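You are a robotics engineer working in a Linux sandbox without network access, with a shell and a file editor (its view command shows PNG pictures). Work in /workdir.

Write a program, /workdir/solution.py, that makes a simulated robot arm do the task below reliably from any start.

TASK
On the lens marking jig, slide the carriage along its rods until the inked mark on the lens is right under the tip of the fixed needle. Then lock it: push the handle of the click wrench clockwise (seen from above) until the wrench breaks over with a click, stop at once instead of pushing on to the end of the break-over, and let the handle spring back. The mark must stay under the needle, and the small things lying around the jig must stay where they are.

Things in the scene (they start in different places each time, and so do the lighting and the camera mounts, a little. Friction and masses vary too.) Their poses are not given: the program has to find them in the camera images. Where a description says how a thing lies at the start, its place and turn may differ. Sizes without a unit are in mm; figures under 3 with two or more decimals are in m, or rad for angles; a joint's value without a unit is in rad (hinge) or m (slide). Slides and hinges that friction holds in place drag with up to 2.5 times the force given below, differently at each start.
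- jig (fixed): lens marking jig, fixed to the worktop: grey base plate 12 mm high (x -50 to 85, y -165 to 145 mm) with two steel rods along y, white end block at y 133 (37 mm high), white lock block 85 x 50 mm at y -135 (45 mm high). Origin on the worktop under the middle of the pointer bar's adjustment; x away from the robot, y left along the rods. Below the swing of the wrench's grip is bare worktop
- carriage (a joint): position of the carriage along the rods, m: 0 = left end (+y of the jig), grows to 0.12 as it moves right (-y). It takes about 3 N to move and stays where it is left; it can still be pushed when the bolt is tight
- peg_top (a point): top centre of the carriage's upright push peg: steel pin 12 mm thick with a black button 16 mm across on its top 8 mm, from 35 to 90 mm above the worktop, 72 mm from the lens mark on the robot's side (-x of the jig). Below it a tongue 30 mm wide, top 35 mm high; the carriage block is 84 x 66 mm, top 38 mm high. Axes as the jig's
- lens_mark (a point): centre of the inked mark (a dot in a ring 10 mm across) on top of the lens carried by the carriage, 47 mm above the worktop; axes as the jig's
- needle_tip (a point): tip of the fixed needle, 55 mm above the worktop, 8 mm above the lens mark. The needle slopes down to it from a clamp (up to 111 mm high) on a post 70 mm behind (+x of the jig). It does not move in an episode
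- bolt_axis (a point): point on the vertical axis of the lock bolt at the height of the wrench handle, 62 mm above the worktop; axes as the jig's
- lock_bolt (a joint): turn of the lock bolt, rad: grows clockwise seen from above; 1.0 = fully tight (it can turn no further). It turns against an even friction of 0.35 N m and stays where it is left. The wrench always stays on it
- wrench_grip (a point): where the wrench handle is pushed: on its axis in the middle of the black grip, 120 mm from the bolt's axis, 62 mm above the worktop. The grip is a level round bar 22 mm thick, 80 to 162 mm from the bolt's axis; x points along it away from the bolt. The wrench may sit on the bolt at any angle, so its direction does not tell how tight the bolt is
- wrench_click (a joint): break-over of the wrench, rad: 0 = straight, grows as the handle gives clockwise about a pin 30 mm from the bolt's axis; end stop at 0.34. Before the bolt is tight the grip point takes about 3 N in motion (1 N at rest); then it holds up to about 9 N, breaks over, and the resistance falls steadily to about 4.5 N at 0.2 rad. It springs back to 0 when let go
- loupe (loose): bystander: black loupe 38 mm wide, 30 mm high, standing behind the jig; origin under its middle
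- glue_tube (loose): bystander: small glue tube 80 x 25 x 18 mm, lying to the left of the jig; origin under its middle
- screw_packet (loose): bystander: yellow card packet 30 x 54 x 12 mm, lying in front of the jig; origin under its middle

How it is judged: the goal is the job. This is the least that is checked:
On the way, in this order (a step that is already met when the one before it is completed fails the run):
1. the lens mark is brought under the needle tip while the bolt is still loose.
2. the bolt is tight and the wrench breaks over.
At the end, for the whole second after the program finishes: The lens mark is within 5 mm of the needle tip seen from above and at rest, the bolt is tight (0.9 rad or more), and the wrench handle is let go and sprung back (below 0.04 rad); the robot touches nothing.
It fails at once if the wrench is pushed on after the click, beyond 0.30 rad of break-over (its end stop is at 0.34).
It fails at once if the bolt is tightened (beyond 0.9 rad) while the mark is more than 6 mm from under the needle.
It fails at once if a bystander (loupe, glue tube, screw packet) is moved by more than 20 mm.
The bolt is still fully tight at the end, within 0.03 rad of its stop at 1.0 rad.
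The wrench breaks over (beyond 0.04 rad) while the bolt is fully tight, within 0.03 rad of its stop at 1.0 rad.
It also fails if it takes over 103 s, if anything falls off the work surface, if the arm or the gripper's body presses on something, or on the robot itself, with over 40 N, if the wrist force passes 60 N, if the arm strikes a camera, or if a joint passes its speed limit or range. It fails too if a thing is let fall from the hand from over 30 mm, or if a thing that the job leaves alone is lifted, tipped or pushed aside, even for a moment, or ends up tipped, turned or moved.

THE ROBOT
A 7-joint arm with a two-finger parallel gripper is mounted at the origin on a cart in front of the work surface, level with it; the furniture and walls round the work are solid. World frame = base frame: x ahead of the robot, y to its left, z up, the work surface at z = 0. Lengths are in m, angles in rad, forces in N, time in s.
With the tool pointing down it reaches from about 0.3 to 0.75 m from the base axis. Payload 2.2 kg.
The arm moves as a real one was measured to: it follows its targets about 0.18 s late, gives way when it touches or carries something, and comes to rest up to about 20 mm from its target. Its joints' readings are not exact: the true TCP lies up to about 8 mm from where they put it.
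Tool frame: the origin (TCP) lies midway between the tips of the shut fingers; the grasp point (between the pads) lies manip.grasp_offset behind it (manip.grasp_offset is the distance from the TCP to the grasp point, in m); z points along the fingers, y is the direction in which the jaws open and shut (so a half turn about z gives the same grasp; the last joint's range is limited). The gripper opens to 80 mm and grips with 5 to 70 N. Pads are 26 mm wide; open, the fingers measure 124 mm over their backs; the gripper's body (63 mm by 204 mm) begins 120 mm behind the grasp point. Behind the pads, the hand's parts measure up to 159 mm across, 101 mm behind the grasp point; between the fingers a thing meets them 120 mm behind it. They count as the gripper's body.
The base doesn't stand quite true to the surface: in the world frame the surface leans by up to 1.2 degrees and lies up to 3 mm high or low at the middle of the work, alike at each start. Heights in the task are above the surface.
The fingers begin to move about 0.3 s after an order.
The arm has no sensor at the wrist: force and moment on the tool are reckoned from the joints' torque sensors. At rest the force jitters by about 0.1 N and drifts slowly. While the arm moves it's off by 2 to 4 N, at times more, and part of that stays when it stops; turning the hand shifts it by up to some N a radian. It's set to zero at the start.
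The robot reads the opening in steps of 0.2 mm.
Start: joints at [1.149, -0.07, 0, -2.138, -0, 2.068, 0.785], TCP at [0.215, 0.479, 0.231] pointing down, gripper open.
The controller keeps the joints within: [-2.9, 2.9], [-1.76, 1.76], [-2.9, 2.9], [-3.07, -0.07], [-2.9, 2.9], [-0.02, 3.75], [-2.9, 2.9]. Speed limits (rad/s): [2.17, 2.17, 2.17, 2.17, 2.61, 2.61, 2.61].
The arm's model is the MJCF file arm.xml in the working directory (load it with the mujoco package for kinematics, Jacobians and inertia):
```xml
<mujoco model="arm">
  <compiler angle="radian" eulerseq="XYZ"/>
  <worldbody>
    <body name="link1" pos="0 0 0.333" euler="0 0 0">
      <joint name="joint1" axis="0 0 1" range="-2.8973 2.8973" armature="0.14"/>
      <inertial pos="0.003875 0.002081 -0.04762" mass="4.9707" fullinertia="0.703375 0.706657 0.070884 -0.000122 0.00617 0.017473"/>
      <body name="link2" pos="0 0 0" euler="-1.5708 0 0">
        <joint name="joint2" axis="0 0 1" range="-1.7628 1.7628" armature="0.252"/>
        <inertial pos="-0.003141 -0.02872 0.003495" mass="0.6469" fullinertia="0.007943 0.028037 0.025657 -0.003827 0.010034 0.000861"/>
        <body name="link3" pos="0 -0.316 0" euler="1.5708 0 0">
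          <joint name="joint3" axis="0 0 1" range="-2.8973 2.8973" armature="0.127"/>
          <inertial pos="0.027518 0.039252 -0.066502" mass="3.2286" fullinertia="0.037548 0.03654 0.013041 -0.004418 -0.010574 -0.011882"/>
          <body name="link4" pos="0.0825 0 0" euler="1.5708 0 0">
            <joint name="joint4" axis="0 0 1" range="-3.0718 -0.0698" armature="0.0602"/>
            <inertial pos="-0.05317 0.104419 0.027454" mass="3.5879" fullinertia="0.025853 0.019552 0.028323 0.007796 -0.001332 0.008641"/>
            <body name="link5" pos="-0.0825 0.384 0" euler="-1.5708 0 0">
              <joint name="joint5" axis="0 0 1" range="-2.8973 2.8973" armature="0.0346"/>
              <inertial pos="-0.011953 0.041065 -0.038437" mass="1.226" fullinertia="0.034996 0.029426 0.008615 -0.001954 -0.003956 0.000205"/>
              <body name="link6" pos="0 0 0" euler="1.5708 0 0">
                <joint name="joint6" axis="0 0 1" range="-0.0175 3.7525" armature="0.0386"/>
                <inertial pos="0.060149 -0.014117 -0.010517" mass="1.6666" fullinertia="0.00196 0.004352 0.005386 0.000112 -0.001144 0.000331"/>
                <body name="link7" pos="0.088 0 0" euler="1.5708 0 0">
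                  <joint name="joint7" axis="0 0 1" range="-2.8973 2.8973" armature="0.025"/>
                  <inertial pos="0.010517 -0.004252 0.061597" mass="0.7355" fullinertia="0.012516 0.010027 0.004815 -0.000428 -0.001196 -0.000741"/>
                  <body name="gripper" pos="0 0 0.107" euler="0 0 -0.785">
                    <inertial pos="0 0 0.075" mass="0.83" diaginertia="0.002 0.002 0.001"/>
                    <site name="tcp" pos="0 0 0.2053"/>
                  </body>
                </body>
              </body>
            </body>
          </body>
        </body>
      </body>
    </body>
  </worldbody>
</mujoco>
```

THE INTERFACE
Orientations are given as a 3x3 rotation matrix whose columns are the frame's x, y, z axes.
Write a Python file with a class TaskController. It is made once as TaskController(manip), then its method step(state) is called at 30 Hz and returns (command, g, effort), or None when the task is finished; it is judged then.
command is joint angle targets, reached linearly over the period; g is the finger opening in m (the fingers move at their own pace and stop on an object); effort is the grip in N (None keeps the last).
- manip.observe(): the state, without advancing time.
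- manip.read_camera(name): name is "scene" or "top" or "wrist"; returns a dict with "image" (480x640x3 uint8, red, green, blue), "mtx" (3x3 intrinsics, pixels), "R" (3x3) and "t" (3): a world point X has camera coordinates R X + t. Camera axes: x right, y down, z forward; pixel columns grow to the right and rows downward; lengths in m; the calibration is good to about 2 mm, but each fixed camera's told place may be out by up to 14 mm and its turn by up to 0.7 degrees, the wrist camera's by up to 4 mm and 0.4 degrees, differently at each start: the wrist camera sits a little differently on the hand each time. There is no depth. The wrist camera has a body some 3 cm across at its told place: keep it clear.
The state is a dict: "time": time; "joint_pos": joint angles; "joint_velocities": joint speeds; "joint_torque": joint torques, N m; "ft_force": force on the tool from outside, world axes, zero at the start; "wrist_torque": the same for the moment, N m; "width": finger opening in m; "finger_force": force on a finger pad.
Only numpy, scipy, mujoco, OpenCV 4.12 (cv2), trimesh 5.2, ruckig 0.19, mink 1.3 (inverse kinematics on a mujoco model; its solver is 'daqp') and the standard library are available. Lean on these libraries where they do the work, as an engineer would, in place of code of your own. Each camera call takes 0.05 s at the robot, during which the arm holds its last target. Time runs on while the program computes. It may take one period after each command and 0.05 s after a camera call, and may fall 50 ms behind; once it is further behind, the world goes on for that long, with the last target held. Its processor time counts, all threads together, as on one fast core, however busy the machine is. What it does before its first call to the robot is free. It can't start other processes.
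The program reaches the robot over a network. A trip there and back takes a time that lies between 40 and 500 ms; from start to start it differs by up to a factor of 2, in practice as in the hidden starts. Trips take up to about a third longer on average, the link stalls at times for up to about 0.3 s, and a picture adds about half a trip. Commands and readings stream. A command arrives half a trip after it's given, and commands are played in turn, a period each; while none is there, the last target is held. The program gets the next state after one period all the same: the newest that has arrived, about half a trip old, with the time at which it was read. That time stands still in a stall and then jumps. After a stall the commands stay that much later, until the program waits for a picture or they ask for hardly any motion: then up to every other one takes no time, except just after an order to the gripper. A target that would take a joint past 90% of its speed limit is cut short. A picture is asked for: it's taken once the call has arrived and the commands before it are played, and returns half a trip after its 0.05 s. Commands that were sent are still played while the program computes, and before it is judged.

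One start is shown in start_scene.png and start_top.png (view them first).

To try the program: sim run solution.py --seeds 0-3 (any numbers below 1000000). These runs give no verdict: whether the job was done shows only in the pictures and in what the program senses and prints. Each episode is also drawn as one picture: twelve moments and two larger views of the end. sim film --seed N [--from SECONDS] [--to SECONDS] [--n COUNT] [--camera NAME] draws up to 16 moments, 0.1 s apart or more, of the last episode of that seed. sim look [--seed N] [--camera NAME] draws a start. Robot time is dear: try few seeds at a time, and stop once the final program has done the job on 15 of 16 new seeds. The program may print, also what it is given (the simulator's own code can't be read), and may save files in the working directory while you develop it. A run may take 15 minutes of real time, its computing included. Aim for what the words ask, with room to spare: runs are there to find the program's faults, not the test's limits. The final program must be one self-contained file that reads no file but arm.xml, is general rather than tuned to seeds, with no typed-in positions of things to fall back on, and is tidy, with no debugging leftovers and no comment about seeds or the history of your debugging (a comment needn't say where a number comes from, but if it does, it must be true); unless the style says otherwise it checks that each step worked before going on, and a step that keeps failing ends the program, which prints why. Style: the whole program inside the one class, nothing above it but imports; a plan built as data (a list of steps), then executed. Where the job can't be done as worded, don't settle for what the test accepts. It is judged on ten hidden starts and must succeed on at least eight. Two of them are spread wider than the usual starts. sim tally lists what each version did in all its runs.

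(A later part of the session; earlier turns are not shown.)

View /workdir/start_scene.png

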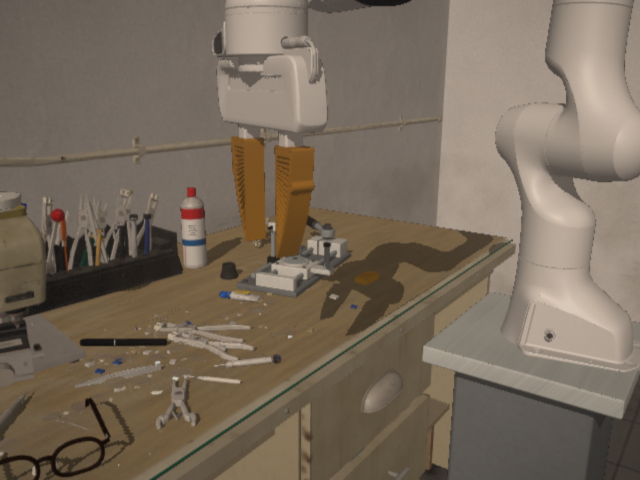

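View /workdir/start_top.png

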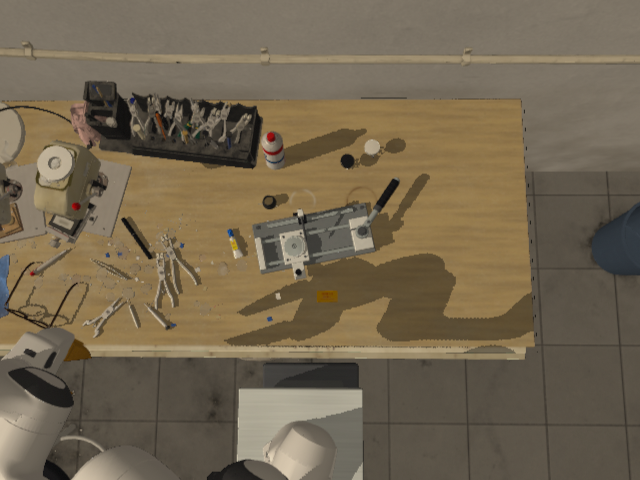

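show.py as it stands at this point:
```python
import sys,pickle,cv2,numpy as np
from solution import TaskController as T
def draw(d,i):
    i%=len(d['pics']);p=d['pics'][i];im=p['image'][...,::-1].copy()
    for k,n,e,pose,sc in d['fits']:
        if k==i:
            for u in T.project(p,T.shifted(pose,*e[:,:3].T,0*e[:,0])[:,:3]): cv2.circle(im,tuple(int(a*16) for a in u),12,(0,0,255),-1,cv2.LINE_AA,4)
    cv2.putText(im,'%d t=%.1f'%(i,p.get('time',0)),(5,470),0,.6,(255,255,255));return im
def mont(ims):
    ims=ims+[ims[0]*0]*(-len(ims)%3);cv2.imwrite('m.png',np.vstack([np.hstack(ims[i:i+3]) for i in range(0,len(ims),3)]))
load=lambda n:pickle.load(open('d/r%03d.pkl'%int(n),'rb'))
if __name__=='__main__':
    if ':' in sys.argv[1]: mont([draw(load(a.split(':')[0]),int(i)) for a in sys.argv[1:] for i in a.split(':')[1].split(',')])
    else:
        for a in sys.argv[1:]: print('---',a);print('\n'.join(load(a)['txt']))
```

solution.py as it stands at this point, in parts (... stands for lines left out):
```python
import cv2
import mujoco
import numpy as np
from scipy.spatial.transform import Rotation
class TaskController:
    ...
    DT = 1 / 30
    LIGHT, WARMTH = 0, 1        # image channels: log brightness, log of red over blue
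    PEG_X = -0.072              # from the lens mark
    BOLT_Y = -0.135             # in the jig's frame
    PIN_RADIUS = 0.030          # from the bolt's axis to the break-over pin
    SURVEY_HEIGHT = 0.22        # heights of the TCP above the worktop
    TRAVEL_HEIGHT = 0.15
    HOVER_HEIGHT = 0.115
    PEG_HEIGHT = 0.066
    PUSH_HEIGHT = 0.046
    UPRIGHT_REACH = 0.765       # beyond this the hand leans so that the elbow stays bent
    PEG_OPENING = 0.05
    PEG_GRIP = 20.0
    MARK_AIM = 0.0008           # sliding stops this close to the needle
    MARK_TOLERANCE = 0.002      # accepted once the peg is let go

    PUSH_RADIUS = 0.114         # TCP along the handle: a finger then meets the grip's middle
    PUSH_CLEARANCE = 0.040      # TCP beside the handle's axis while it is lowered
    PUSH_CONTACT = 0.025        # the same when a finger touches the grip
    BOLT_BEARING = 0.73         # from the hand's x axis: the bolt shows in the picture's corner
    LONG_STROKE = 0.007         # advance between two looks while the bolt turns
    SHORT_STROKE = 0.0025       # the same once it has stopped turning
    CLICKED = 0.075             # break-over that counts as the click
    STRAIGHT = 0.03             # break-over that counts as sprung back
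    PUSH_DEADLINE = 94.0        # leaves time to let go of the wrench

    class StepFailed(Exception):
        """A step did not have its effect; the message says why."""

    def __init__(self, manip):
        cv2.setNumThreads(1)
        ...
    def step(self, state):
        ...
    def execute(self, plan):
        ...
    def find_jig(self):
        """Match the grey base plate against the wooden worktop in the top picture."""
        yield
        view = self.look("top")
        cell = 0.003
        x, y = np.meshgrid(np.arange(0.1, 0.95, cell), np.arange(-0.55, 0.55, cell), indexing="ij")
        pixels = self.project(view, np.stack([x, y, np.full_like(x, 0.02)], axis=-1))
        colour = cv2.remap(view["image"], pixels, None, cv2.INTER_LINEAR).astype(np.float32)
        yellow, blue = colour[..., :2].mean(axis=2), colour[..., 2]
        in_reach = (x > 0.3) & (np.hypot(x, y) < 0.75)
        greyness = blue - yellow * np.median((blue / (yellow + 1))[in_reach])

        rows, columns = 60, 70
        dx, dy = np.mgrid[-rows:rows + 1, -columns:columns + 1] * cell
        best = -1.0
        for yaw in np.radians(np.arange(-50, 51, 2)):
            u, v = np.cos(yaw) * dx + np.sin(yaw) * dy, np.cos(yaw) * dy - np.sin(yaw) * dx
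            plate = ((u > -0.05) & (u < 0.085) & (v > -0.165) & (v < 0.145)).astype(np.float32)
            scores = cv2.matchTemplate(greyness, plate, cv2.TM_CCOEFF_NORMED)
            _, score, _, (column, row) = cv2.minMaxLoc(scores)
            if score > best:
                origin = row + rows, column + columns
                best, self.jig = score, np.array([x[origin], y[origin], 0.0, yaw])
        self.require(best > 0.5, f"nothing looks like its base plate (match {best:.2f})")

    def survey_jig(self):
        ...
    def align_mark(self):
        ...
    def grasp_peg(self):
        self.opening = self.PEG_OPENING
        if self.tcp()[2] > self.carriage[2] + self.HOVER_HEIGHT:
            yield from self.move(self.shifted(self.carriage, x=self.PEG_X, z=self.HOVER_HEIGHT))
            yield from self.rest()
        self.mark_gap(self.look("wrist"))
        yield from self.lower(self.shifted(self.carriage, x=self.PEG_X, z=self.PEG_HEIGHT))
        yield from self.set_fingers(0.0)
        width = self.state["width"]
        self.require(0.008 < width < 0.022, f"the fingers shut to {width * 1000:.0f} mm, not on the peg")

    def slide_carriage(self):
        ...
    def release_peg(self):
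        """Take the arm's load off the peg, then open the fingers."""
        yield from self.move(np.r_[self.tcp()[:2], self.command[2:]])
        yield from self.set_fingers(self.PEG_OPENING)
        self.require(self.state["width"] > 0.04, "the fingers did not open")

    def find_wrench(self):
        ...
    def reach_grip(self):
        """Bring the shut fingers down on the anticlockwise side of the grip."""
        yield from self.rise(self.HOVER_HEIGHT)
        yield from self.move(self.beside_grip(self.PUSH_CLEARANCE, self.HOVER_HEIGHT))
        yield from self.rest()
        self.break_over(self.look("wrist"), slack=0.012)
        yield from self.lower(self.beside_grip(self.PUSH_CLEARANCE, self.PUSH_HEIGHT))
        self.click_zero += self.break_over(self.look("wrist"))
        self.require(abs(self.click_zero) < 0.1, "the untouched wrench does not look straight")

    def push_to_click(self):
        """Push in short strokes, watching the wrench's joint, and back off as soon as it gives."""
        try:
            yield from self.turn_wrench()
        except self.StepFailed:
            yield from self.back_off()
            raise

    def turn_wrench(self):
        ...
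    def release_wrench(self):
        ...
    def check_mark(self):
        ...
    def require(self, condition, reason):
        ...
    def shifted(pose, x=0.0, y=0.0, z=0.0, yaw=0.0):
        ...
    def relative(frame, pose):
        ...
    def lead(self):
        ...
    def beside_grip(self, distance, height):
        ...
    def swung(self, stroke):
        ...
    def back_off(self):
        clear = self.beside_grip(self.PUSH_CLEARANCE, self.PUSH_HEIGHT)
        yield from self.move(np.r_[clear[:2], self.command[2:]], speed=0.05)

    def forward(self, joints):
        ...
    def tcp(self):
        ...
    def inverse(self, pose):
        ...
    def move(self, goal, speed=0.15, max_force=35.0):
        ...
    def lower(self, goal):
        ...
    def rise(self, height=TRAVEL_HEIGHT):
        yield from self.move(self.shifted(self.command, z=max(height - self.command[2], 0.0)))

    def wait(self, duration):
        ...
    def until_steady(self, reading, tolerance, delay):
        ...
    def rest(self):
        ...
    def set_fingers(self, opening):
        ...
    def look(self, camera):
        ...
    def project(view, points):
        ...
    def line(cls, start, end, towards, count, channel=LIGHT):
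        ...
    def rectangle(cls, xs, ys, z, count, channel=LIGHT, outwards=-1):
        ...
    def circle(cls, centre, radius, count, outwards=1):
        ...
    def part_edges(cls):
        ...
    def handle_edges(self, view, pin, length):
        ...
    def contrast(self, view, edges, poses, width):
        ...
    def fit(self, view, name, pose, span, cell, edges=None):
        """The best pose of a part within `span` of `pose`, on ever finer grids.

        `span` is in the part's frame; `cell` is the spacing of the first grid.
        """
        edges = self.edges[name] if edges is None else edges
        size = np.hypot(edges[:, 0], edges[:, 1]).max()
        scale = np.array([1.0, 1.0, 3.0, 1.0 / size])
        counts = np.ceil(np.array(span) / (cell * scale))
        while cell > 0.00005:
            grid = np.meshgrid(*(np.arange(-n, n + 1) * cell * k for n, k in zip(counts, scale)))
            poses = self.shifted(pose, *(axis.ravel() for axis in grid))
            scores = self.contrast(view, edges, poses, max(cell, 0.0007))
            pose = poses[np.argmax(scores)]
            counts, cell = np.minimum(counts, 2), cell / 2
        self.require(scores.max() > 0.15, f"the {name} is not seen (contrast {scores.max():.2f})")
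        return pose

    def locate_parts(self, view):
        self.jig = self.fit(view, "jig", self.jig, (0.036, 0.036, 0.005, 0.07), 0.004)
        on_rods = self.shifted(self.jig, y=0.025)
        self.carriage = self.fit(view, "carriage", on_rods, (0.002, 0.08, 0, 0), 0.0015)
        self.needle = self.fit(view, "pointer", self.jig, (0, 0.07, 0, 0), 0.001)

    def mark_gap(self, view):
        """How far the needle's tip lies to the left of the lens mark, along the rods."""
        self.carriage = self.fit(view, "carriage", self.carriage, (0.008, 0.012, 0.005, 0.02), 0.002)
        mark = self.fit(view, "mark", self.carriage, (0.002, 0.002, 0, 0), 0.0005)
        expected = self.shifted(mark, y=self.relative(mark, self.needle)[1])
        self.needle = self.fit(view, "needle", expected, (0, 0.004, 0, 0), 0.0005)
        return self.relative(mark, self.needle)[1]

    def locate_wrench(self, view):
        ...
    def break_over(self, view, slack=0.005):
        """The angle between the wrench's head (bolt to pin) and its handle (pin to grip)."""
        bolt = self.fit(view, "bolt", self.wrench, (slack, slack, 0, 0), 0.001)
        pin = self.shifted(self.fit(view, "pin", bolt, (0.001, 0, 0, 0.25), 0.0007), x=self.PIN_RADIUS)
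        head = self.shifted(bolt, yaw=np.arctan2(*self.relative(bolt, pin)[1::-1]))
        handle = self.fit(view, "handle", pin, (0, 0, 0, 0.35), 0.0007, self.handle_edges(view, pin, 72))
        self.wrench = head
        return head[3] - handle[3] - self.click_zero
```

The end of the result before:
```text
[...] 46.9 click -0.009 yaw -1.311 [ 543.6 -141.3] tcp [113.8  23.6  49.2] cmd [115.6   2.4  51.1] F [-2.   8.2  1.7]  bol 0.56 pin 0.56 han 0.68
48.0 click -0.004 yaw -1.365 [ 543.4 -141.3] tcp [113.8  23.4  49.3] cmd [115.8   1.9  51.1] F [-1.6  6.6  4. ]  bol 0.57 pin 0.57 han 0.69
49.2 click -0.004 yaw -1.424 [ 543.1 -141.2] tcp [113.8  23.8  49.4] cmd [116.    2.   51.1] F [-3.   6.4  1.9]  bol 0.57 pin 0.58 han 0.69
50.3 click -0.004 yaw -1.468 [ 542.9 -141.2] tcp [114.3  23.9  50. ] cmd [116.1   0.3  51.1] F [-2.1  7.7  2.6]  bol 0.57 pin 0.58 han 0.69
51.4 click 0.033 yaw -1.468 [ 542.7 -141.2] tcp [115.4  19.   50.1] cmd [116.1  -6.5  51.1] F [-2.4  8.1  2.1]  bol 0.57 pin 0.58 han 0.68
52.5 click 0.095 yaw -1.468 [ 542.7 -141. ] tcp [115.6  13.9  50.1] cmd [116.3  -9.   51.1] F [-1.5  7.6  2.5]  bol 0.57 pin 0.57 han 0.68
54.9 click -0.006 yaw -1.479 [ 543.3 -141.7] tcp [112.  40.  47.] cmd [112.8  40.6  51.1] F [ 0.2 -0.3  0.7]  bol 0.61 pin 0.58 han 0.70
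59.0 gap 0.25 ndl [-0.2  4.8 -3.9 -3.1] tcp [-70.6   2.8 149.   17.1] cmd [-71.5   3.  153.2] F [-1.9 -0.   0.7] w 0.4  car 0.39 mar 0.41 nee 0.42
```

```bash
cd /workdir; cat > summ.py <<'E'
from show import *
import re
for n in sys.argv[1:]:
    d=load(n);rows=[t for t in d['txt'] if ' click ' in t];cl=[float(t.split()[2]) for t in rows];i=int(np.argmax(cl));t0=float(rows[i].split()[0])
    yaws=[float(t.split()[4]) for t in rows]
    xy=np.array(re.search(r'\[(.*?)\]',rows[i]).group(1).split(),float)/1e3;w=np.r_[xy,0,yaws[i]]
    j=max(k for k in range(i) if cl[k]<.01);y0=float(re.search(r'tcp \[(.*?)\]',rows[j]).group(1).split()[1])
    ymin=min(T.relative(w,l['tcp'])[1] for l in d['log'] if t0-.2<l['time']<t0+2)*1e3
    yi=float(re.search(r'tcp \[(.*?)\]',rows[i]).group(1).split()[1])
    sc={}
    for k,nm,e,p,s in d['fits']: sc[nm[:3]]=min(sc.get(nm[:3],1),round(float(s),2))
    print(n,'seen %.3f peak %.3f final %.3f'%(cl[i],cl[i]+(yi-ymin)/90,cl[-1]),'head yaw',yaws[i-2:],sc)
E
python summ.py 4 5 6 7 8 9 10; python show.py 9:1,2,6,-3 8:1,6,-3 10:9,-3
```

View /workdir/m.png

```text
4 seen 0.107 peak 0.122 final -0.010 head yaw [-2.016, -2.018, -2.016, -2.029] {'jig': 0.27, 'car': 0.36, 'poi': 0.36, 'mar': 0.42, 'nee': 0.49, 'bol': 0.51, 'wre': 0.62, 'pin': 0.52, 'han': 0.62}
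5 seen 0.113 peak 0.125 final 0.000 head yaw [-2.338, -2.338, -2.341, -2.346] {'jig': 0.25, 'car': 0.34, 'poi': 0.35, 'mar': 0.4, 'nee': 0.48, 'bol': 0.49, 'wre': 0.59, 'pin': 0.47, 'han': 0.55}
6 seen 0.079 peak 0.095 final -0.008 head yaw [-1.635, -1.638, -1.635, -1.643] {'jig': 0.27, 'car': 0.33, 'poi': 0.3, 'mar': 0.4, 'nee': 0.44, 'bol': 0.46, 'wre': 0.59, 'pin': 0.45, 'han': 0.58}
7 seen 0.077 peak 0.090 final -0.009 head yaw [-2.239, -2.241, -2.239, -2.247] {'jig': 0.27, 'car': 0.4, 'poi': 0.33, 'mar': 0.45, 'nee': 0.46, 'bol': 0.47, 'wre': 0.59, 'pin': 0.47, 'han': 0.62}
8 seen 0.078 peak 0.085 final -0.011 head yaw [-1.335, -1.338, -1.338, -1.345] {'jig': 0.23, 'car': 0.36, 'poi': 0.29, 'mar': 0.4, 'nee': 0.37, 'bol': 0.42, 'wre': 0.52, 'pin': 0.43, 'han': 0.54}
9 seen 0.085 peak 0.097 final -0.008 head yaw [-1.462, -1.462, -1.459, -1.477] {'jig': 0.25, 'car': 0.26, 'poi': 0.33, 'mar': 0.38, 'nee': 0.28, 'bol': 0.43, 'wre': 0.48, 'pin': 0.41, 'han': 0.46}
10 seen 0.095 peak 0.104 final -0.006 head yaw [-1.468, -1.468, -1.468, -1.479] {'jig': 0.25, 'car': 0.35, 'poi': 0.39, 'mar': 0.41, 'nee': 0.42, 'bol': 0.5, 'wre': 0.6, 'pin': 0.49, 'han': 0.64}
```

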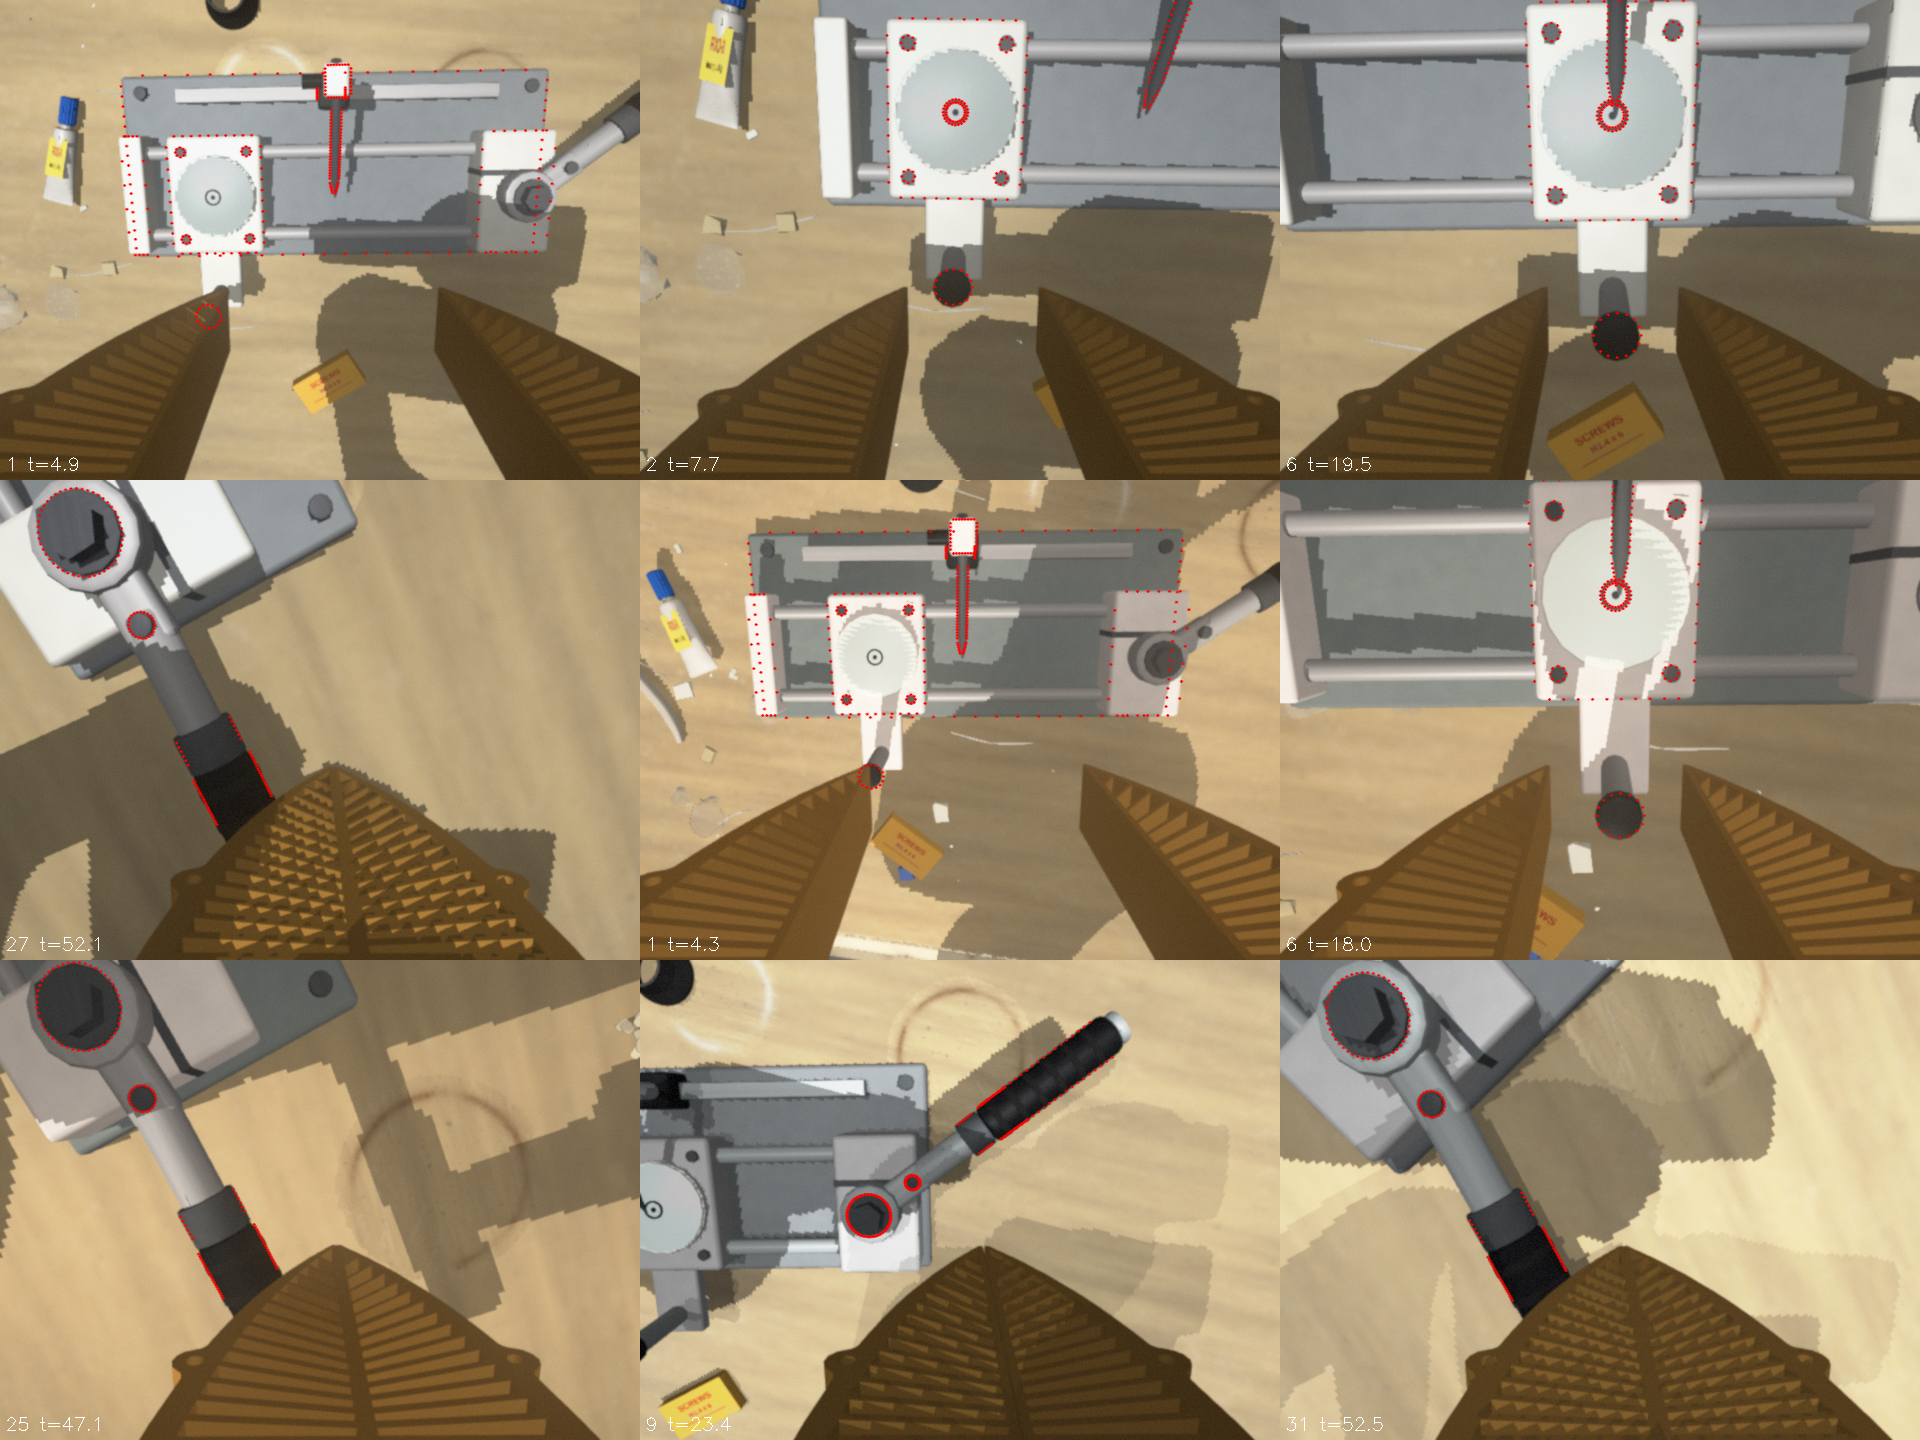

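```bash
cd /workdir; python - <<'E'
s=open('solution.py').read()
def rep(a,b):
    global s
    assert a in s,a
    s=s.replace(a,b)
rep("CLICKED = 0.075 ","CLICKED = 0.09  ")
rep("PUSH_DEADLINE = 94.0","PUSH_DEADLINE = 91.0")
rep("(0.036, 0.036, 0.005, 0.07)","(0.044, 0.044, 0.005, 0.09)")
rep("(0, 0.004, 0, 0), 0.0005","(0, 0.007, 0, 0), 0.0005")
rep("(0.008, 0.012, 0.005, 0.02)","(0.01, 0.014, 0.005, 0.02)")
rep("scores.max() > 0.15","scores.max() > 0.13")
rep("z=max(height - self.command[2], 0.0)))","z=max(height - self.command[2], 0.0)), max_force=np.inf)")
rep("self.command[2:]], speed=0.05)","self.command[2:]], speed=0.05, max_force=np.inf)")
rep("self.tcp()[:2], self.command[2:]])","self.tcp()[:2], self.command[2:]], max_force=np.inf)")
rep("""        if self.tcp()[2] > self.carriage[2] + self.HOVER_HEIGHT:
            yield from self.move(self.shifted(self.carriage, x=self.PEG_X, z=self.HOVER_HEIGHT))
            yield from self.rest()
        self.mark_gap(self.look("wrist"))
""","""        yield from self.rise(self.HOVER_HEIGHT)
        yield from self.move(self.shifted(self.carriage, x=self.PEG_X, z=self.HOVER_HEIGHT))
        yield from self.rest()
        self.mark_gap(self.look("wrist"))
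""")
rep('"""How far the needle\'s tip lies to the left of the lens mark, along the rods."""','"""Update the carriage and the needle; return how far the tip is to the left of the mark."""')
rep('"""The angle between the wrench\'s head (bolt to pin) and its handle (pin to grip)."""','"""Update the wrench; return the angle between its head (bolt to pin) and its handle."""')
rep("""watching the wrench's joint, and back off as soon as it gives.""","""watching the wrench's joint, and stop as soon as it gives.""")
rep("""        yield
        view = self.look("top")""","""        yield from self.wait(self.DT)
        view = self.look("top")""")
open('solution.py','w').write(s)
E
python - <<'E'
import numpy as np
from solution import TaskController as T
c=T(None);c.joints=np.array([1.149,-.07,0,-2.138,0,2.068,.785]);c.state=dict(joint_pos=c.joints,ft_force=np.zeros(3));c.command=c.tcp()
for g in ([.55,0,.22,.5],[.78,-.2,.115,2.7],[.78,-.2,.05,2.7],[.3,-.35,.05,0],[.33,.15,.066,-.6]):
    Q=np.array([c.joints for _ in c.move(np.array(g))]);print(g,c.joints.round(2),abs(np.diff(Q,axis=0)).max()*30)
E
sim run solution.py --seeds 2000-2003
```

```text
[0.55, 0, 0.22, 0.5] [-0.    0.01  0.   -2.07 -0.    2.08  0.29] 0.49810891139797864
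[0.78, -0.2, 0.115, 2.7] [-0.25  0.84  0.   -1.13 -0.    2.1  -2.17] 1.6667900961513504
[0.78, -0.2, 0.05, 2.7] [-0.25  0.91  0.   -1.16 -0.    2.21 -2.17] 0.2545331635681336
[0.3, -0.35, 0.05, 0] [-0.86  0.05  0.   -2.53 -0.    2.58 -0.08] 0.9567294214824362
[0.33, 0.15, 0.066, -0.6] [ 0.43 -0.25  0.   -2.83 -0.    2.58  1.81] 0.9416139683238145
seed 2000: ran (50.58 s, 0.28 s of it while the program computed)
  peaks (forces smoothed over 0.04 s; joint_speed as a share of its limit): {'wrist_N': 9.08, 'joint_speed': 0.59}
  printed:
    Click: 0.12 rad of break-over after a turn of 0.46 rad.
    The mark is 0.5 mm from under the needle.
    Done.
seed 2001: ran (49.74 s, 0.41 s of it while the program computed)
  peaks (forces smoothed over 0.04 s; joint_speed as a share of its limit): {'wrist_N': 8.81, 'joint_speed': 0.53}
  printed:
    Click: 0.10 rad of break-over after a turn of 0.46 rad.
    The mark is 0.2 mm from under the needle.
    Done.
seed 2002: ran (55.01 s, 0.47 s of it while the program computed)
  peaks (forces smoothed over 0.04 s; joint_speed as a share of its limit): {'wrist_N': 9.71, 'joint_speed': 0.59}
  printed:
    Click: 0.11 rad of break-over after a turn of 0.68 rad.
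    The mark is 0.4 mm from under the needle.
    Done.
seed 2003: ran (51.63 s, 0.31 s of it while the program computed)
  peaks (forces smoothed over 0.04 s; joint_speed as a share of its limit): {'wrist_N': 9.1, 'joint_speed': 0.58}
  printed:
    Click: 0.11 rad of break-over after a turn of 0.72 rad.
    The mark is 0.3 mm from under the needle.
    Done.
seed 2000 drawn, picture: /workdir/pics/film_15_2000.png
seed 2001 drawn, picture: /workdir/pics/film_15_2001.png
seed 2002 drawn, picture: /workdir/pics/film_15_2002.png
seed 2003 drawn, picture: /workdir/pics/film_15_2003.png
4 run
```

```bash
cd /workdir; sim run solution.py --seeds 2004-2009
```

```text
seed 2004: ran (51.86 s, 0.53 s of it while the program computed)
  peaks (forces smoothed over 0.04 s; joint_speed as a share of its limit): {'wrist_N': 9.37, 'joint_speed': 0.55}
  printed:
    Click: 0.10 rad of break-over after a turn of 0.60 rad.
    The mark is 0.0 mm from under the needle.
    Done.
seed 2005: ran (65.91 s, 0.3 s of it while the program computed)
  peaks (forces smoothed over 0.04 s; joint_speed as a share of its limit): {'wrist_N': 9.34, 'joint_speed': 0.55}
  printed:
    Click: 0.14 rad of break-over after a turn of 0.63 rad.
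    The mark is 0.3 mm from under the needle.
    Done.
seed 2006: ran (55.5 s, 0.55 s of it while the program computed)
  peaks (forces smoothed over 0.04 s; joint_speed as a share of its limit): {'wrist_N': 9.03, 'joint_speed': 0.56}
  printed:
    Click: 0.10 rad of break-over after a turn of 0.77 rad.
    The mark is 0.2 mm from under the needle.
    Done.
seed 2007: ran (53.04 s, 0.53 s of it while the program computed)
  peaks (forces smoothed over 0.04 s; joint_speed as a share of its limit): {'wrist_N': 9.57, 'joint_speed': 0.56}
  printed:
    Click: 0.11 rad of break-over after a turn of 0.55 rad.
    The mark is 0.3 mm from under the needle.
    Done.
seed 2008: ran (56.68 s, 0.5 s of it while the program computed)
  peaks (forces smoothed over 0.04 s; joint_speed as a share of its limit): {'wrist_N': 9.06, 'joint_speed': 0.55}
  printed:
    Click: 0.15 rad of break-over after a turn of 0.58 rad.
    The mark is 0.1 mm from under the needle.
    Done.
seed 2009: ran (57.42 s, 0.45 s of it while the program computed)
  peaks (forces smoothed over 0.04 s; joint_speed as a share of its limit): {'wrist_N': 10.19, 'joint_speed': 0.57}
  printed:
    Click: 0.10 rad of break-over after a turn of 0.56 rad.
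    The mark is 0.3 mm from under the needle.
    Done.
seed 2004 drawn, picture: /workdir/pics/film_21_2004.png
seed 2005 drawn, picture: /workdir/pics/film_21_2005.png
seed 2006 drawn, picture: /workdir/pics/film_21_2006.png
seed 2007 drawn, picture: /workdir/pics/film_21_2007.png
seed 2008 drawn, picture: /workdir/pics/film_21_2008.png
seed 2009 drawn, picture: /workdir/pics/film_21_2009.png
6 run
```

```bash
cd /workdir; sim run solution.py --seeds 2010-2015; python -c "
import cv2,numpy as np,glob,subprocess
T=[]
for s in range(2000,2016):
    im=cv2.imread(glob.glob(f'pics/film_*_{s}.png')[0])
    f=subprocess.check_output(['sim','look','--seed',str(s),'--camera','top'],text=True).split()[-1]
    a=cv2.resize(cv2.imread(f),(600,450))[110:340,160:440];b=im[675:,600:][110:340,160:440]
    T.append(np.hstack([im[675:905,255:375],a,b]))
T+=[T[0]*0]*2
cv2.imwrite('m.png',np.vstack([np.hstack(T[i:i+3]) for i in range(0,18,3)]))"; sim tally
```

View /workdir/m.png

```text
seed 2010: ran (49.9 s, 0.49 s of it while the program computed)
  peaks (forces smoothed over 0.04 s; joint_speed as a share of its limit): {'wrist_N': 8.92, 'joint_speed': 0.56}
  printed:
    Click: 0.10 rad of break-over after a turn of 0.54 rad.
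    The mark is 0.5 mm from under the needle.
    Done.
seed 2011: ran (58.49 s, 0.3 s of it while the program computed)
  peaks (forces smoothed over 0.04 s; joint_speed as a share of its limit): {'wrist_N': 9.56, 'joint_speed': 0.57}
  printed:
    Click: 0.14 rad of break-over after a turn of 0.55 rad.
    The mark is 0.5 mm from under the needle.
    Done.
seed 2012: ran (58.54 s, 0.35 s of it while the program computed)
  peaks (forces smoothed over 0.04 s; joint_speed as a share of its limit): {'wrist_N': 9.41, 'joint_speed': 0.56}
  printed:
    Click: 0.12 rad of break-over after a turn of 0.66 rad.
    The mark is 0.2 mm from under the needle.
    Done.
seed 2013: ran (48.92 s, 0.52 s of it while the program computed)
  peaks (forces smoothed over 0.04 s; joint_speed as a share of its limit): {'wrist_N': 10.65, 'joint_speed': 0.55}
  printed:
    Click: 0.13 rad of break-over after a turn of 0.61 rad.
    The mark is 0.4 mm from under the needle.
    Done.
seed 2014: ran (51.43 s, 0.52 s of it while the program computed)
  peaks (forces smoothed over 0.04 s; joint_speed as a share of its limit): {'wrist_N': 9.78, 'joint_speed': 0.55}
  printed:
    Click: 0.09 rad of break-over after a turn of 0.57 rad.
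    The mark is 0.1 mm from under the needle.
    Done.
seed 2015: ran (60.48 s, 0.47 s of it while the program computed)
  peaks (forces smoothed over 0.04 s; joint_speed as a share of its limit): {'wrist_N': 8.94, 'joint_speed': 0.55}
  printed:
    Click: 0.14 rad of break-over after a turn of 0.58 rad.
    The mark is 0.2 mm from under the needle.
    Done.
seed 2010 drawn, picture: /workdir/pics/film_27_2010.png
seed 2011 drawn, picture: /workdir/pics/film_27_2011.png
seed 2012 drawn, picture: /workdir/pics/film_27_2012.png
seed 2013 drawn, picture: /workdir/pics/film_27_2013.png
seed 2014 drawn, picture: /workdir/pics/film_27_2014.png
seed 2015 drawn, picture: /workdir/pics/film_27_2015.png
6 run
version 1, p0.py: 1 runs, on seeds 0; peak wrist force 0 N, highest fall 0 mm, largest shift of a thing to be left alone 0 mm
version 2, base.py: 1 runs, on seeds 0; peak wrist force 1 N, highest fall 0 mm, largest shift of a thing to be left alone 0 mm
version 3, dev.py: 1 runs, on seeds 0; peak wrist force 6 N, highest fall 0 mm, largest shift of a thing to be left alone 0 mm
version 4, dev.py: 1 runs, on seeds 0; peak wrist force 10 N, highest fall 0 mm, largest shift of a thing to be left alone 0 mm
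version 5, dev.py: 3 runs, on seeds 5-7; peak wrist force 11 N, highest fall 0 mm, largest shift of a thing to be left alone 0 mm
version 6, dev.py: 4 runs, on seeds 108,111,123,130; peak wrist force 9 N, highest fall 0 mm, largest shift of a thing to be left alone 0 mm
version 7, solution.py as it stands: 16 runs, on seeds 2000-2015; peak wrist force 11 N, highest fall 0 mm, largest shift of a thing to be left alone 0 mm
```

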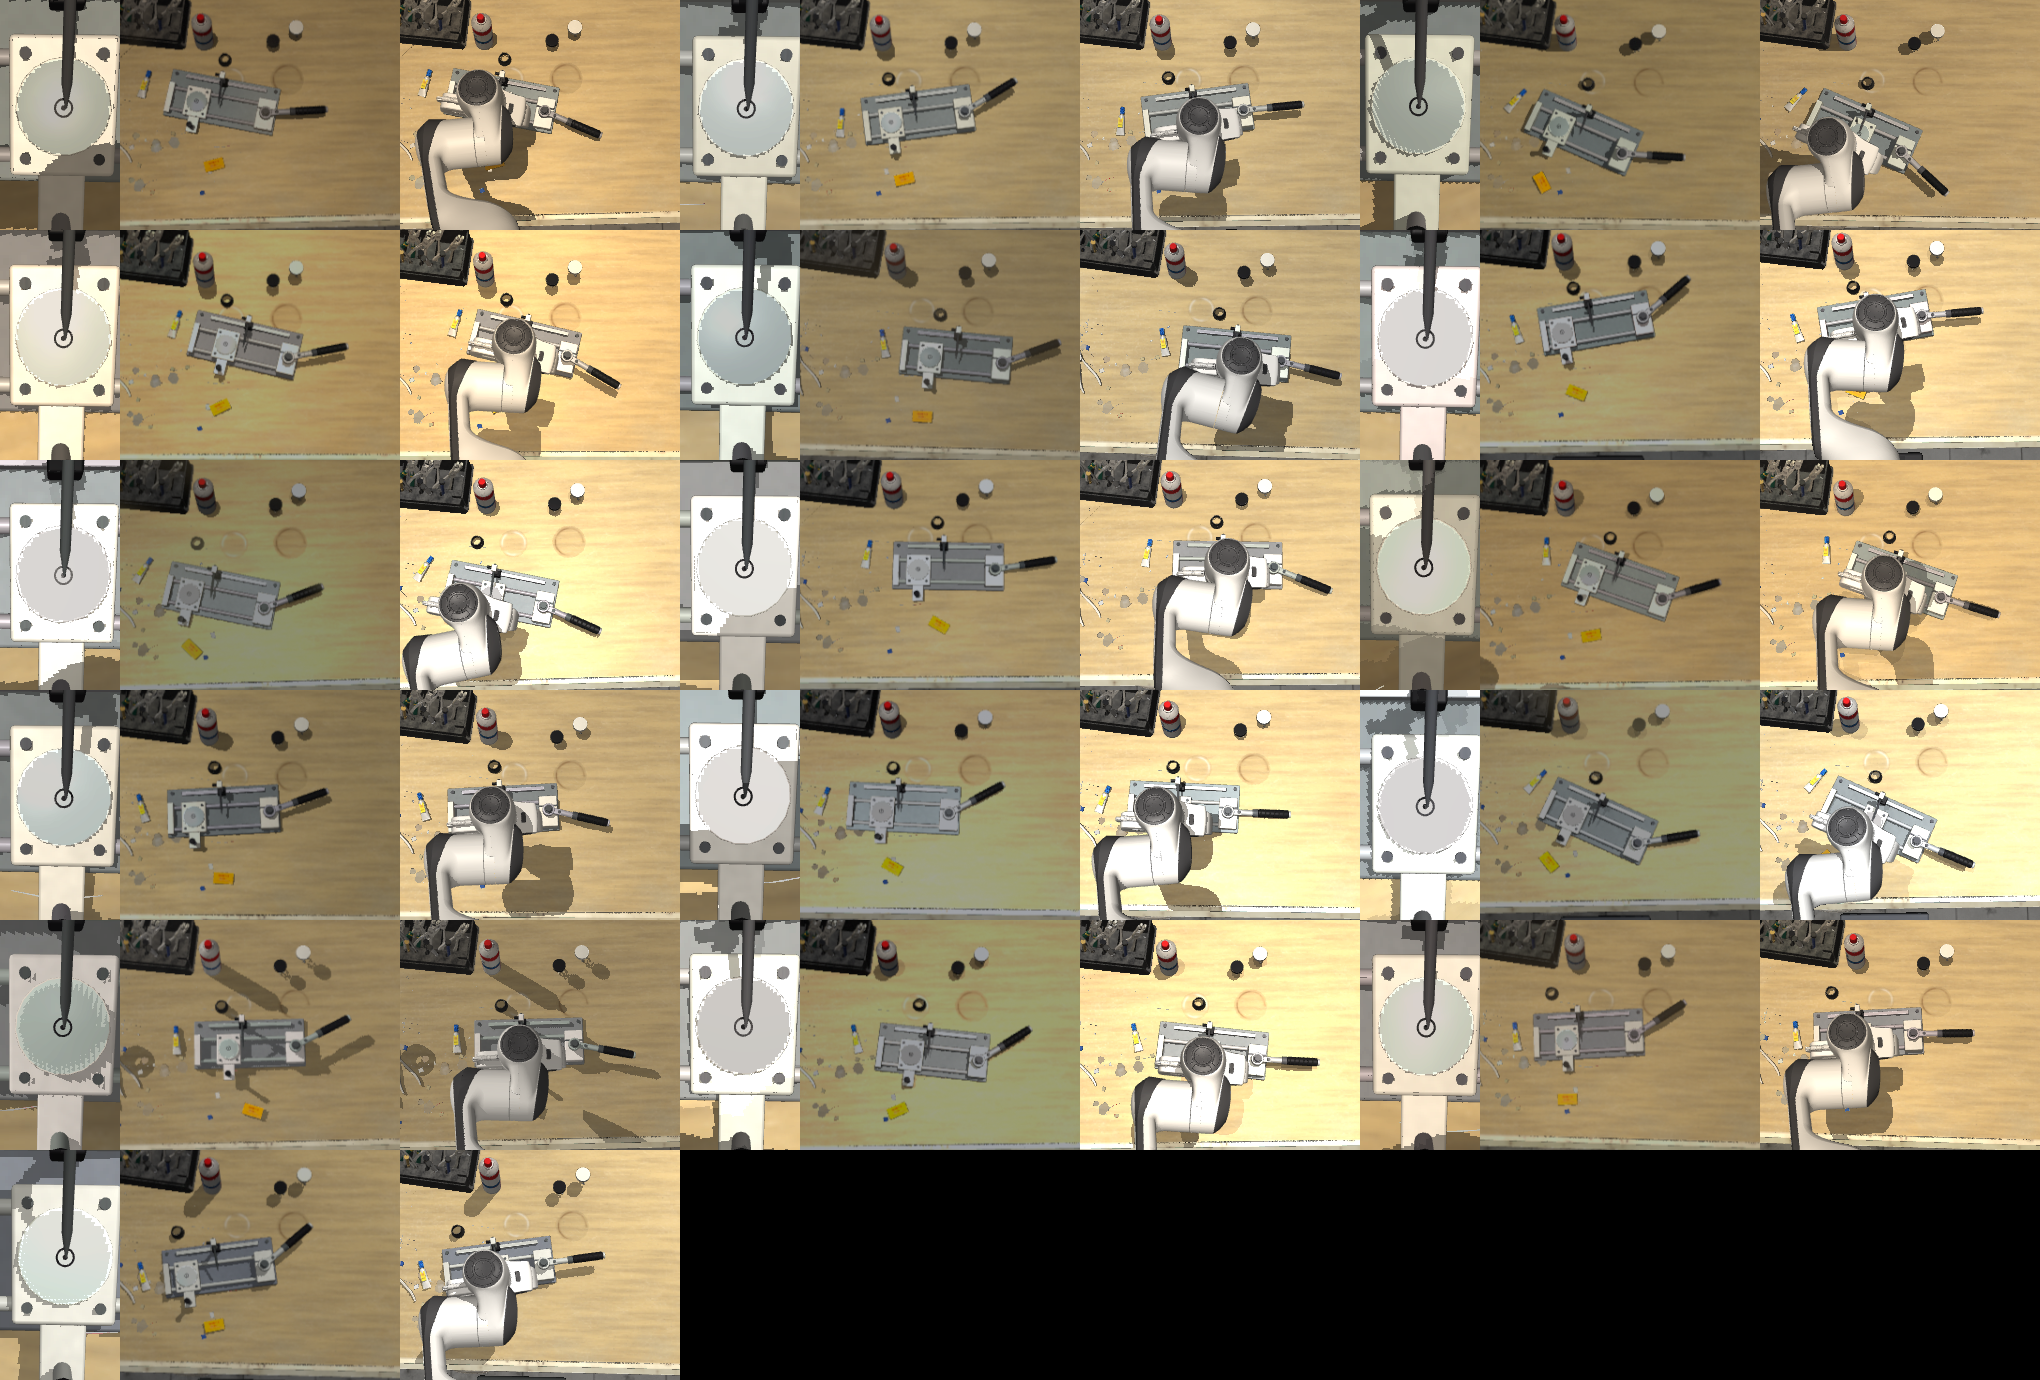

